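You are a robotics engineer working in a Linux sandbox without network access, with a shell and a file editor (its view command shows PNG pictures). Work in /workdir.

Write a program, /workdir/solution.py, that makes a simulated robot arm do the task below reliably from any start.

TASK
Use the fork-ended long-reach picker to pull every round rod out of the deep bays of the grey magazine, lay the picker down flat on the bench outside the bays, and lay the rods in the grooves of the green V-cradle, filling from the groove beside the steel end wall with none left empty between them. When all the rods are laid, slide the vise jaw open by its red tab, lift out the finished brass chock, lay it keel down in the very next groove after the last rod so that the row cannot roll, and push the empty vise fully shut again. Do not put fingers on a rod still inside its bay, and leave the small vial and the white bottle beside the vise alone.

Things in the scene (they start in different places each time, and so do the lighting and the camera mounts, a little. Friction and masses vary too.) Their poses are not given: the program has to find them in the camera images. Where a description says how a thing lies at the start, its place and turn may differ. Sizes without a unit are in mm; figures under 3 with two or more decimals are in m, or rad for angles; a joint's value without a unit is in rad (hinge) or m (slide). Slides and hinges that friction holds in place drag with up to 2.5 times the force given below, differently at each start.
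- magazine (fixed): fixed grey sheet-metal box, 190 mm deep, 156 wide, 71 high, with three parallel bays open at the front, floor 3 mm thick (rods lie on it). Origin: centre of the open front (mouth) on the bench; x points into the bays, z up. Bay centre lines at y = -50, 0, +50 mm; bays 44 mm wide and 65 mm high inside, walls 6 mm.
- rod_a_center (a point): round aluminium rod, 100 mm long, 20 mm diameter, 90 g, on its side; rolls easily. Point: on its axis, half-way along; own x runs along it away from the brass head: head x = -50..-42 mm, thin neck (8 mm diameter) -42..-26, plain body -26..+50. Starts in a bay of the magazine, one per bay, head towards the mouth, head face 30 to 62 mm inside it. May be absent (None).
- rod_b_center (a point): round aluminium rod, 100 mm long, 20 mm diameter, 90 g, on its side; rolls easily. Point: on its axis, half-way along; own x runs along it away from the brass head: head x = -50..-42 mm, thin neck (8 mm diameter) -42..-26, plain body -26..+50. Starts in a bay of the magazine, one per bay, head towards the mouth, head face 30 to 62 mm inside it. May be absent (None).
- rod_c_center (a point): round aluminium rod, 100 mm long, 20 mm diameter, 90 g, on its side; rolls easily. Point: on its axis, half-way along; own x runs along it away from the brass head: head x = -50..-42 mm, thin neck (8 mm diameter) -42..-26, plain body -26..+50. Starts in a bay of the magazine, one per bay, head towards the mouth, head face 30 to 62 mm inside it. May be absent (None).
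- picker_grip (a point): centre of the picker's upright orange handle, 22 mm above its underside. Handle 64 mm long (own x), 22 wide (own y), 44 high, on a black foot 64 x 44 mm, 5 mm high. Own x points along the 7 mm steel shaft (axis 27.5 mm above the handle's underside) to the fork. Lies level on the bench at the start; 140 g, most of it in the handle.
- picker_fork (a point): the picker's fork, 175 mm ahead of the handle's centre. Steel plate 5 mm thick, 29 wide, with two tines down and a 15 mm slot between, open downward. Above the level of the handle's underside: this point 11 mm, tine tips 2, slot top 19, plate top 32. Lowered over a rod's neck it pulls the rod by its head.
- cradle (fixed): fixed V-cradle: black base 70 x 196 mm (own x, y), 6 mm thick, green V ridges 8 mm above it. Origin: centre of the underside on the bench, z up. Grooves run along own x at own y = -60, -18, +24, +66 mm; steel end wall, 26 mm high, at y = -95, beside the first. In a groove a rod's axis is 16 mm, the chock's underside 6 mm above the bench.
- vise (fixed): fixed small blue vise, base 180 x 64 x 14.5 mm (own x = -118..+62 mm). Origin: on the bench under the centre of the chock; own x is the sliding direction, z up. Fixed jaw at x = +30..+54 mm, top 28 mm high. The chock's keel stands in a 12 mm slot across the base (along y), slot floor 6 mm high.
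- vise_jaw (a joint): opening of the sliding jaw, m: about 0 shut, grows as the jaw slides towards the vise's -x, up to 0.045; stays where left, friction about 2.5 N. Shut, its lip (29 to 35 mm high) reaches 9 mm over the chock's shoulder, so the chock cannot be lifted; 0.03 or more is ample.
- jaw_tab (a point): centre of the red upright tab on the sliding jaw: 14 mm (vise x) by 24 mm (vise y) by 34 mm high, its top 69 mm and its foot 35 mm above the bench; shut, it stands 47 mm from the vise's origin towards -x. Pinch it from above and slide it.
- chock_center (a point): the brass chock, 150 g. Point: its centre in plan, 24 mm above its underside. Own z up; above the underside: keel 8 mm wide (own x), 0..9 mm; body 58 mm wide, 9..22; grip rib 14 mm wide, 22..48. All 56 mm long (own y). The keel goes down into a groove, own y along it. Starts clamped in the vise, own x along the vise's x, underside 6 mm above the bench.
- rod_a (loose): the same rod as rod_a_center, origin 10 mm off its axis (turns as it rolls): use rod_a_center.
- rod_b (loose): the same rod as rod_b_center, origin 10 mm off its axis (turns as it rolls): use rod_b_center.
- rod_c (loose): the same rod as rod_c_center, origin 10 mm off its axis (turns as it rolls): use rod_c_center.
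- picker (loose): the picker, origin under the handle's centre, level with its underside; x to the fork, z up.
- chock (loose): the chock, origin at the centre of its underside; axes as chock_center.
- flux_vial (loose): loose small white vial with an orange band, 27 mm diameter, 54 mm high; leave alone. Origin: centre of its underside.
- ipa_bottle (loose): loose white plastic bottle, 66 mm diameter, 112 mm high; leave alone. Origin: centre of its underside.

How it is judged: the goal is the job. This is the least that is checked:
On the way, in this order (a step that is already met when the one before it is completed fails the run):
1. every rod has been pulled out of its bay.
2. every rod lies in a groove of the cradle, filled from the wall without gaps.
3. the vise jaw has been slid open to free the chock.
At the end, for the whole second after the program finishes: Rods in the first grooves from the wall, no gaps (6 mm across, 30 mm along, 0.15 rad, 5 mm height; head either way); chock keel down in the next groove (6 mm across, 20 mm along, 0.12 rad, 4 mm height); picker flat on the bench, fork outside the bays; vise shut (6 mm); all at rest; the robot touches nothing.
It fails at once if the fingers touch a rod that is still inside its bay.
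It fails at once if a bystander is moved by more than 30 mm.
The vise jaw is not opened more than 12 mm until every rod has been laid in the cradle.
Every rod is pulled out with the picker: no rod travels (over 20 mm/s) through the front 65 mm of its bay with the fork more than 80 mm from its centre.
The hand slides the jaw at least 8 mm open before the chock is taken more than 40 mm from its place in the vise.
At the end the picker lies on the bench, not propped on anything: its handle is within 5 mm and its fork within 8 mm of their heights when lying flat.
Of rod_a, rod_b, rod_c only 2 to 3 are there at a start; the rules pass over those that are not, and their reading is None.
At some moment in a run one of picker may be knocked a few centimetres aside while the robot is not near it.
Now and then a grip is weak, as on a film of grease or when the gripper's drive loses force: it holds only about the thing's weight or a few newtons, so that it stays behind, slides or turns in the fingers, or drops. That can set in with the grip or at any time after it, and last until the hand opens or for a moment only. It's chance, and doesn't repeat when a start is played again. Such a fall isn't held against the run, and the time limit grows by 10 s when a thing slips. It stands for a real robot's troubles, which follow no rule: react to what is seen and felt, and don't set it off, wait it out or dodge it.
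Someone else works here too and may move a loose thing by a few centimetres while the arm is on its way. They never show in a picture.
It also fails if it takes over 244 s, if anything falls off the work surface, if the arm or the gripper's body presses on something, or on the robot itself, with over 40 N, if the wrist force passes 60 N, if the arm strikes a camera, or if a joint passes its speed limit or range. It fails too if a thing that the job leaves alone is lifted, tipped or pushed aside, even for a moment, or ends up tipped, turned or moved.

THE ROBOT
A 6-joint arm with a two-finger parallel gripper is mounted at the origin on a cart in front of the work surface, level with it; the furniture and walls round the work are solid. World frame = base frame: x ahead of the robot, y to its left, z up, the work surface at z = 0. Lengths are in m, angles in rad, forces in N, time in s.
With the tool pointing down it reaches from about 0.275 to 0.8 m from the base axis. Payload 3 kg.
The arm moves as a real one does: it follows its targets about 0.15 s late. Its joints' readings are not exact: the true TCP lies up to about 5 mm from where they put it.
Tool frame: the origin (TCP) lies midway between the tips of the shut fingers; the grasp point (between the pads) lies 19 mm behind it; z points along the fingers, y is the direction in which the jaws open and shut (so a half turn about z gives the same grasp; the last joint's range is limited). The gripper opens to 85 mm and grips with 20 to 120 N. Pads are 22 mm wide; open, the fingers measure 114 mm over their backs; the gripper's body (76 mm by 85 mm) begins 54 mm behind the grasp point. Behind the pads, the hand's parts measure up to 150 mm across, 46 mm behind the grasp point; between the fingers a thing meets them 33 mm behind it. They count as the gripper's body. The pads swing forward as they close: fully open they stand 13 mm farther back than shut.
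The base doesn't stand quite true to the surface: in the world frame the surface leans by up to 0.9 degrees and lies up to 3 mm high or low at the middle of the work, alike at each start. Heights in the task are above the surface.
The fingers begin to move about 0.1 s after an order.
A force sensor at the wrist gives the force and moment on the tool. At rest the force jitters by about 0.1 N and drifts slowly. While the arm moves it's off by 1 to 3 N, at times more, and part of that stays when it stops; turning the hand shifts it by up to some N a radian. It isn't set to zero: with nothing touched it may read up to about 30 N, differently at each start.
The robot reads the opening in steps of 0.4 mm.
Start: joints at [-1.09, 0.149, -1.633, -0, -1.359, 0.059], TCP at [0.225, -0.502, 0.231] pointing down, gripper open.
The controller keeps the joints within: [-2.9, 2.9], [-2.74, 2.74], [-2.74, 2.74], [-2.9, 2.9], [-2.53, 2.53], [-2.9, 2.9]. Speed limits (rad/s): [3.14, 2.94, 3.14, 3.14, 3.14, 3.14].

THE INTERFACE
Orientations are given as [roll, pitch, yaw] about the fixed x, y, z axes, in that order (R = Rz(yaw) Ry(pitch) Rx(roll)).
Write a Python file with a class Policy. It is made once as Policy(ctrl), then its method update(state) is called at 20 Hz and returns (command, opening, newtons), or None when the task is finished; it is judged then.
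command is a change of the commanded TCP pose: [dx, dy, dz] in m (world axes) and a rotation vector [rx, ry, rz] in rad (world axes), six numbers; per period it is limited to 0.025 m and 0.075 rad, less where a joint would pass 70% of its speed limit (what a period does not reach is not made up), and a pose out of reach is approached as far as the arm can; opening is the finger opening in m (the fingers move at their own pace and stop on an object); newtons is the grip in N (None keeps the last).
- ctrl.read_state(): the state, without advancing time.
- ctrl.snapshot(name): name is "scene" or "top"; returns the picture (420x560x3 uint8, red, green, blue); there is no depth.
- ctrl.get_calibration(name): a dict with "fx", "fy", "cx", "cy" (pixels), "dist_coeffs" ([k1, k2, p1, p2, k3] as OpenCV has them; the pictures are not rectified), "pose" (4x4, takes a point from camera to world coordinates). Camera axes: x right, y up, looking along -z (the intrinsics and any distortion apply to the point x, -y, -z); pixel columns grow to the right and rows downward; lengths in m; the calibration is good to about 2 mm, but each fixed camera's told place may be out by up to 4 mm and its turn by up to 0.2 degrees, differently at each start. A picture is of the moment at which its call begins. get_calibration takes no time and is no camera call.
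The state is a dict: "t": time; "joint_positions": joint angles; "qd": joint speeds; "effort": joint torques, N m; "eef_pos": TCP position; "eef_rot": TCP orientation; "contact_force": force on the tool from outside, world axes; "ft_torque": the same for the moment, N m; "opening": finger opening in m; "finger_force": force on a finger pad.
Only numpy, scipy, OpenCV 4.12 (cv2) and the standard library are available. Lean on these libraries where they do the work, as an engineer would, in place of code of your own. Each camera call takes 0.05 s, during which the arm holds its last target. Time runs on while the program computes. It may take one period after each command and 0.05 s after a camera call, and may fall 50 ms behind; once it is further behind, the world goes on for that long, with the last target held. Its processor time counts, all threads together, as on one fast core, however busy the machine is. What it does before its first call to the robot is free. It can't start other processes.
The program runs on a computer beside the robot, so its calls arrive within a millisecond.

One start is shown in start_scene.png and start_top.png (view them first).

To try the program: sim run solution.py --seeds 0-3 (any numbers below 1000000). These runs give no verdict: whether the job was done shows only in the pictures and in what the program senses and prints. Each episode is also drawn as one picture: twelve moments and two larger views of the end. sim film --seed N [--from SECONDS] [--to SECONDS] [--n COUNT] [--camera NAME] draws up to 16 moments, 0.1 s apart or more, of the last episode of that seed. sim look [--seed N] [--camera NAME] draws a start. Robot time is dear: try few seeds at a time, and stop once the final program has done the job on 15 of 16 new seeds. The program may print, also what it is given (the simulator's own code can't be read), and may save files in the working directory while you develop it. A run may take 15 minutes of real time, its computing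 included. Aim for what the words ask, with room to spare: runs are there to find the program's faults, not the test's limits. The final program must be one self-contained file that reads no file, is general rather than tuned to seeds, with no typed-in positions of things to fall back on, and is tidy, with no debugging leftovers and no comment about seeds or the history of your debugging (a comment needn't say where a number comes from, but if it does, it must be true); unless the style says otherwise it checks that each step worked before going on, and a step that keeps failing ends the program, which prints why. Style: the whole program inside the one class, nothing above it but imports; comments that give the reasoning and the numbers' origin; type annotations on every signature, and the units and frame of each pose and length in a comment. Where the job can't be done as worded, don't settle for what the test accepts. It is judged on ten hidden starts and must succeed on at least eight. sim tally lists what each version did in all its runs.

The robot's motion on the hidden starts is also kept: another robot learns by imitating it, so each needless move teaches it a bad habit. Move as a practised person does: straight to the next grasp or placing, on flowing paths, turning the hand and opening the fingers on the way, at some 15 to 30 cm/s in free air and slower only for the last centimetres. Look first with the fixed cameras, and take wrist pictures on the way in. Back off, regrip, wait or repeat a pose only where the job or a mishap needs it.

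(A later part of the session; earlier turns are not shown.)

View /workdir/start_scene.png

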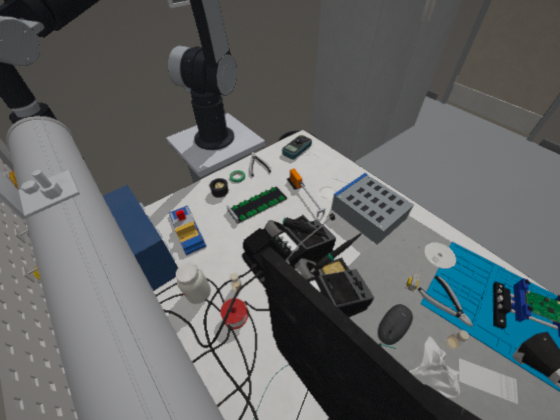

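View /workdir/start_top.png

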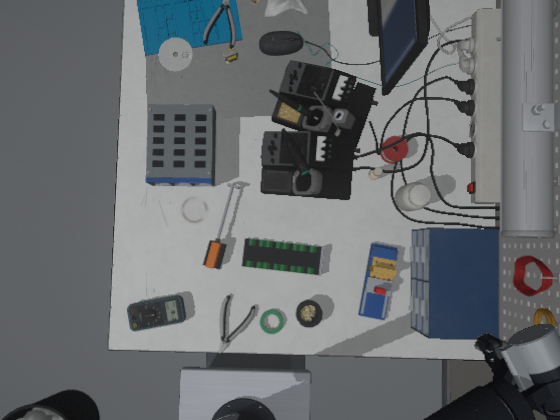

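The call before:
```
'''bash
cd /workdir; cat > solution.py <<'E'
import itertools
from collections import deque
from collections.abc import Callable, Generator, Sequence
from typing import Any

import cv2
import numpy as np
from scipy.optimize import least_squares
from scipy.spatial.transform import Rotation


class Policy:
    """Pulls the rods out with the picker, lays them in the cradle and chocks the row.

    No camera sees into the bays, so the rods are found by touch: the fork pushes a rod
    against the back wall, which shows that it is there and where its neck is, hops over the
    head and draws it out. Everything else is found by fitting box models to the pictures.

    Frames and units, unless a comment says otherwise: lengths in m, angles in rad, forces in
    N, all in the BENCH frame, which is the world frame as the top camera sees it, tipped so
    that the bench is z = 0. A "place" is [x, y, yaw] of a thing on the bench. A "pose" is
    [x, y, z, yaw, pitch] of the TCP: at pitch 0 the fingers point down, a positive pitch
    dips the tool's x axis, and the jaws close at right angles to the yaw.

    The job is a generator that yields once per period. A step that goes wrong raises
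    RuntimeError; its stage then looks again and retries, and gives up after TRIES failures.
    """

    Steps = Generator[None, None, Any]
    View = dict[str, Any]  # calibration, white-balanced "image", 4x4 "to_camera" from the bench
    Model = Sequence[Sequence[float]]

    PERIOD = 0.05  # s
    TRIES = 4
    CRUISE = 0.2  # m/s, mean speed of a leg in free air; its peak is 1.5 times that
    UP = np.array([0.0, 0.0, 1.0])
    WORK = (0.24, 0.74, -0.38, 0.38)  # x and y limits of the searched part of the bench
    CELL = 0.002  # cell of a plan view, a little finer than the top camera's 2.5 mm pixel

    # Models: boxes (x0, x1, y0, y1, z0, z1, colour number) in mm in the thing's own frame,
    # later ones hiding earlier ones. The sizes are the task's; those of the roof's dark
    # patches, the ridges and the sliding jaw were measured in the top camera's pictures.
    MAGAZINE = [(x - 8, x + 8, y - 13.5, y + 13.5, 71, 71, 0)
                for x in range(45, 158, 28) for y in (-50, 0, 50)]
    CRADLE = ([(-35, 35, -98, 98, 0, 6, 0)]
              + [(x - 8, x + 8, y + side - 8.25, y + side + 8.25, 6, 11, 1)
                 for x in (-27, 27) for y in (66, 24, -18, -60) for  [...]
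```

```text
0 [ 0.631  0.149 -0.151] [ 0.422 -0.128  0.117] [ 0.445 -0.324 -0.076] [0.427 0.101 0.35 ] [ 0.407  0.101 -0.751] [-8.248  3.868] [ -0.347   2.935 -10.469] 1.39
1 [0.626 0.132 0.018] [ 0.428 -0.04   0.01 ] [ 0.477 -0.235  0.121] [ 0.412  0.12  -0.052] [0.407 0.217 0.418] [ 6.032 -6.77 ] [  1.     -0.049 -20.431] 1.26
2 [ 0.623  0.118 -0.135] [ 0.467 -0.06  -0.006] [ 0.453 -0.229  0.052] [0.43  0.114 0.397] [0.419 0.246 0.165] [-2.209 -0.152] [  1.008   0.921 -10.509] 0.89
3 [ 0.651  0.108 -0.046] [ 0.448 -0.107 -0.004] [ 0.455 -0.277 -0.026] [ 0.436  0.069 -0.086] [0.409 0.12  0.954] [2.26  0.491] [  2.051  -1.298 -24.976] 1.38
4 [ 0.643  0.202 -0.102] [ 0.449 -0.077 -0.067] [ 0.461 -0.326 -0.083] [0.421 0.17  0.363] [ 0.409  0.11  -0.302] [ 2.302 -1.871] [  0.831   0.699 -34.341] 1.59
5 [ 0.66   0.145 -0.14 ] [ 0.474 -0.091 -0.003] [ 0.463 -0.275  0.103] [0.403 0.193 0.258] [0.416 0.104 1.16 ] [ 0.206 -2.299] [ -2.255   1.655 -20.318] 1.26
6 [ 0.626  0.126 -0.081] [ 0.436 -0.066 -0.092] [ 0.438 -0.297  0.064] [ 0.4    0.133 -0.267] [0.413 0.239 0.219] [0.179 1.2  ] [ 0.08  -0.616  0.   ] 1.3
7 [ 0.655  0.135 -0.011] [ 0.433 -0.069 -0.025] [ 0.403 -0.298 -0.171] [0.425 0.087 0.005] [0.394 0.128 0.989] [ 5.746 -0.709] [  1.168  -1.438 -28.861] 1.47
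8 [ 0.65   0.172 -0.109] [ 0.415 -0.123  0.102] [ 0.415 -0.327 -0.262] [ 0.436  0.096 -0.38 ] [ 0.427  0.073 -0.209] [-2.21   0.074] [  0.847  -0.469 -31.311] 1.46
9 [ 0.654  0.117 -0.014] [ 0.484 -0.062  0.047] [ 0.466 -0.279 -0.02 ] [0.448 0.085 0.098] [0.404 0.131 0.886] [-7.698  0.426] [  1.125   0.601 -12.1  ] 1.29
10 [ 0.668  0.146 -0.126] [ 0.457 -0.06  -0.054] [ 0.416 -0.265 -0.073] [ 0.419  0.155 -0.197] [0.394 0.132 0.974] [-0.991  2.438] [ -0.979   0.958 -43.978] 1.25
11 [ 0.627  0.112 -0.145] [ 0.425 -0.099  0.073] [ 0.471 -0.266  0.057] [ 0.442  0.062 -0.022] [0.413 0.243 0.155] [ 1.585 -0.697] [  1.109   0.477 -45.343] 1.5
12 [ 0.626  0.234 -0.122] [ 0.458 -0.059  0.035] [ 0.471 -0.281  0.09 ] [0.432 0.184 0.512] [ 0.422  0.119 -0.222] [ 2.761 -5.345] [  1.9    -0.032 -32.003] 1.31
13 [ 0.664  0.148 -0.106] [ 0.435 -0.04   0.022] [ 0.467 -0.235  0.001] [ 0.436  0.126 -0.115] [0.4   0.147 0.894] [-3.172  0.473] [  0.552   0.661 -36.068] 1.34
14 [0.665 0.108 0.006] [ 0.436 -0.06  -0.08 ] [ 0.434 -0.243  0.183] [ 0.409  0.124 -0.002] [0.435 0.136 0.906] [ 1.075 -3.402] [ -1.514  -0.292 -10.018] 1.48
15 [ 0.674  0.093 -0.086] [ 0.445 -0.061 -0.024] [ 0.427 -0.238  0.011] [0.452 0.148 0.08 ] [0.431 0.197 0.314] [ 3.927 -1.197] [  0.875   0.773 -40.419] 1.01
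16 [ 0.653  0.203 -0.142] [ 0.426 -0.08   0.022] [ 0.405 -0.291 -0.058] [0.429 0.175 0.165] [ 0.409  0.103 -0.242] [ 1.816 -2.906] [  2.903   0.136 -35.862] 1.07
17 [ 0.629  0.152 -0.087] [ 0.498 -0.062  0.065] [ 0.443 -0.237  0.069] [ 0.423  0.219 -0.089] [0.396 0.106 1.213] [6.168 4.806] [  1.274  -0.169 -49.448] 1.66
18 [ 0.645  0.155 -0.136] [ 0.47  -0.092 -0.028] [ 0.439 -0.29  -0.074] [0.429 0.057 0.209] [0.411 0.103 1.264] [ 2.702 -5.666] [  1.464   0.356 -10.286] 1.9
19 [ 0.61   0.194 -0.138] [ 0.45  -0.122 -0.006] [ 0.444 -0.291  0.011] [0.415 0.112 0.189] [ 0.436  0.054 -0.038] [-5.326 -6.365] [  0.432   0.483 -34.917] 1.75
data/x/e_1799219070135997818.pkl
  hover [-0.011  0.02  -0.003] 0.10914145099999928
   grip [0. 0.]   pre [0. 0.]   out [0. 0.]   pre [0. 0.]   out [ 1.828 -3.577]   pre [ 1.631 -9.074]   out [0. 0.]
   lay 0.08 [0.572 0.067 0.03 ] [0.574 0.116 0.037] [0.576 0.166 0.023] [True, True, True]
   end 0.077 [0.572 0.067 0.03 ] [0.574 0.116 0.037] [0.576 0.166 0.023] [True, True, True]
   vise 0.067 [0.574 0.116 0.037] [0.576 0.166 0.023] [0.572 0.067 0.03 ] [True, True, True]
data/x/e_1799219070136070708.pkl
  hover [-0.003  0.001 -0.008] 0.1262627899999984
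   grip [-4.862  0.78 ]   pre [-2.903  0.892]   out [-1.818  1.256]   pre [-3.463  0.472]   out [-1.885  0.761]   pre [-3.958  0.539]   out [-1.953  0.265]
   lay 0.078 [ 0.587  0.161 -0.102] [ 0.581  0.113 -0.063] [ 0.593  0.211 -0.073] [True, True, True]
   end 0.074 [ 0.587  0.161 -0.102] [ 0.593  0.211 -0.073] [ 0.58   0.113 -0.062] [True, True, True]
   vise 0.074 [ 0.587  0.161 -0.096] [ 0.593  0.209 -0.103] [ 0.58   0.113 -0.062] [True, True, True]
data/x/e_1799219070136692458.pkl
  hover [ 0.018 -0.008 -0.002] 0.1550219929999983
   grip [2.572 1.623]   pre [3.795 2.016]
data/x/e_1799219070141633858.pkl
  hover [0.002 0.    0.034] 0.16090019099999608
   grip [0. 0.]   pre [-3.137  5.42 ]   pre [-2.619  5.443]   out [-1.595  4.964]   pre [0. 0.]   out [-1.583  4.464]
   lay 0.06 [0.553 0.14  0.123] [0.554 0.092 0.109] [True, True]
   end 0.066 [ 0.399  0.116 -1.354] [0.554 0.14  0.123] [0.554 0.092 0.109] [False, True, True]
   vise 0.056 [0.553 0.14  0.123] [0.554 0.092 0.109] [True, True]
data/x/e_1799219113085027288.pkl
  hover [ 0.001  0.002 -0.042] 0.11808831999999825
   grip [0.104 1.113]   pre [1.538 0.36 ]   out [2.107 1.302]   pre [1.091 0.898]   out [1.616 1.349]   pre [0.594 0.947]   out [1.078 0.9  ]
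   lay 0.081 [ 0.565  0.167 -0.008] [ 0.568  0.201 -0.251] [ 0.574  0.254 -0.165] [True, True, True]
   end 0.064 [ 0.565  0.167 -0.008] [ 0.574  0.254 -0.148] [ 0.568  0.201 -0.251] [True, True, True]
   vise 0.05 [ 0.565  0.167 -0.008] [ 0.574  0.254 -0.148] [ 0.568  0.201 -0.251] [True, True, True]
data/x/e_1799219216044232302.pkl
  hover [-0. -0. -0.] 0.06447381899999982
   grip [-1.963 -1.549]   pre [-0.072 -0.997]   out [ 1.398 -1.109]   pre [-0.114 -1.496]   out [ 0.869 -1.57 ]   pre [0. 0.]   out [0. 0.]
   lay 0.056 [0.55  0.092 0.024] [0.554 0.141 0.011] [ 0.556  0.19  -0.015] [True, True, True]
   end 0.053 [0.55  0.091 0.03 ] [0.554 0.141 0.011] [ 0.556  0.19  -0.015] [True, True, True]
   vise 0.054 [0.55  0.091 0.03 ] [0.554 0.141 0.011] [ 0.556  0.19  -0.015] [True, True, True]
```

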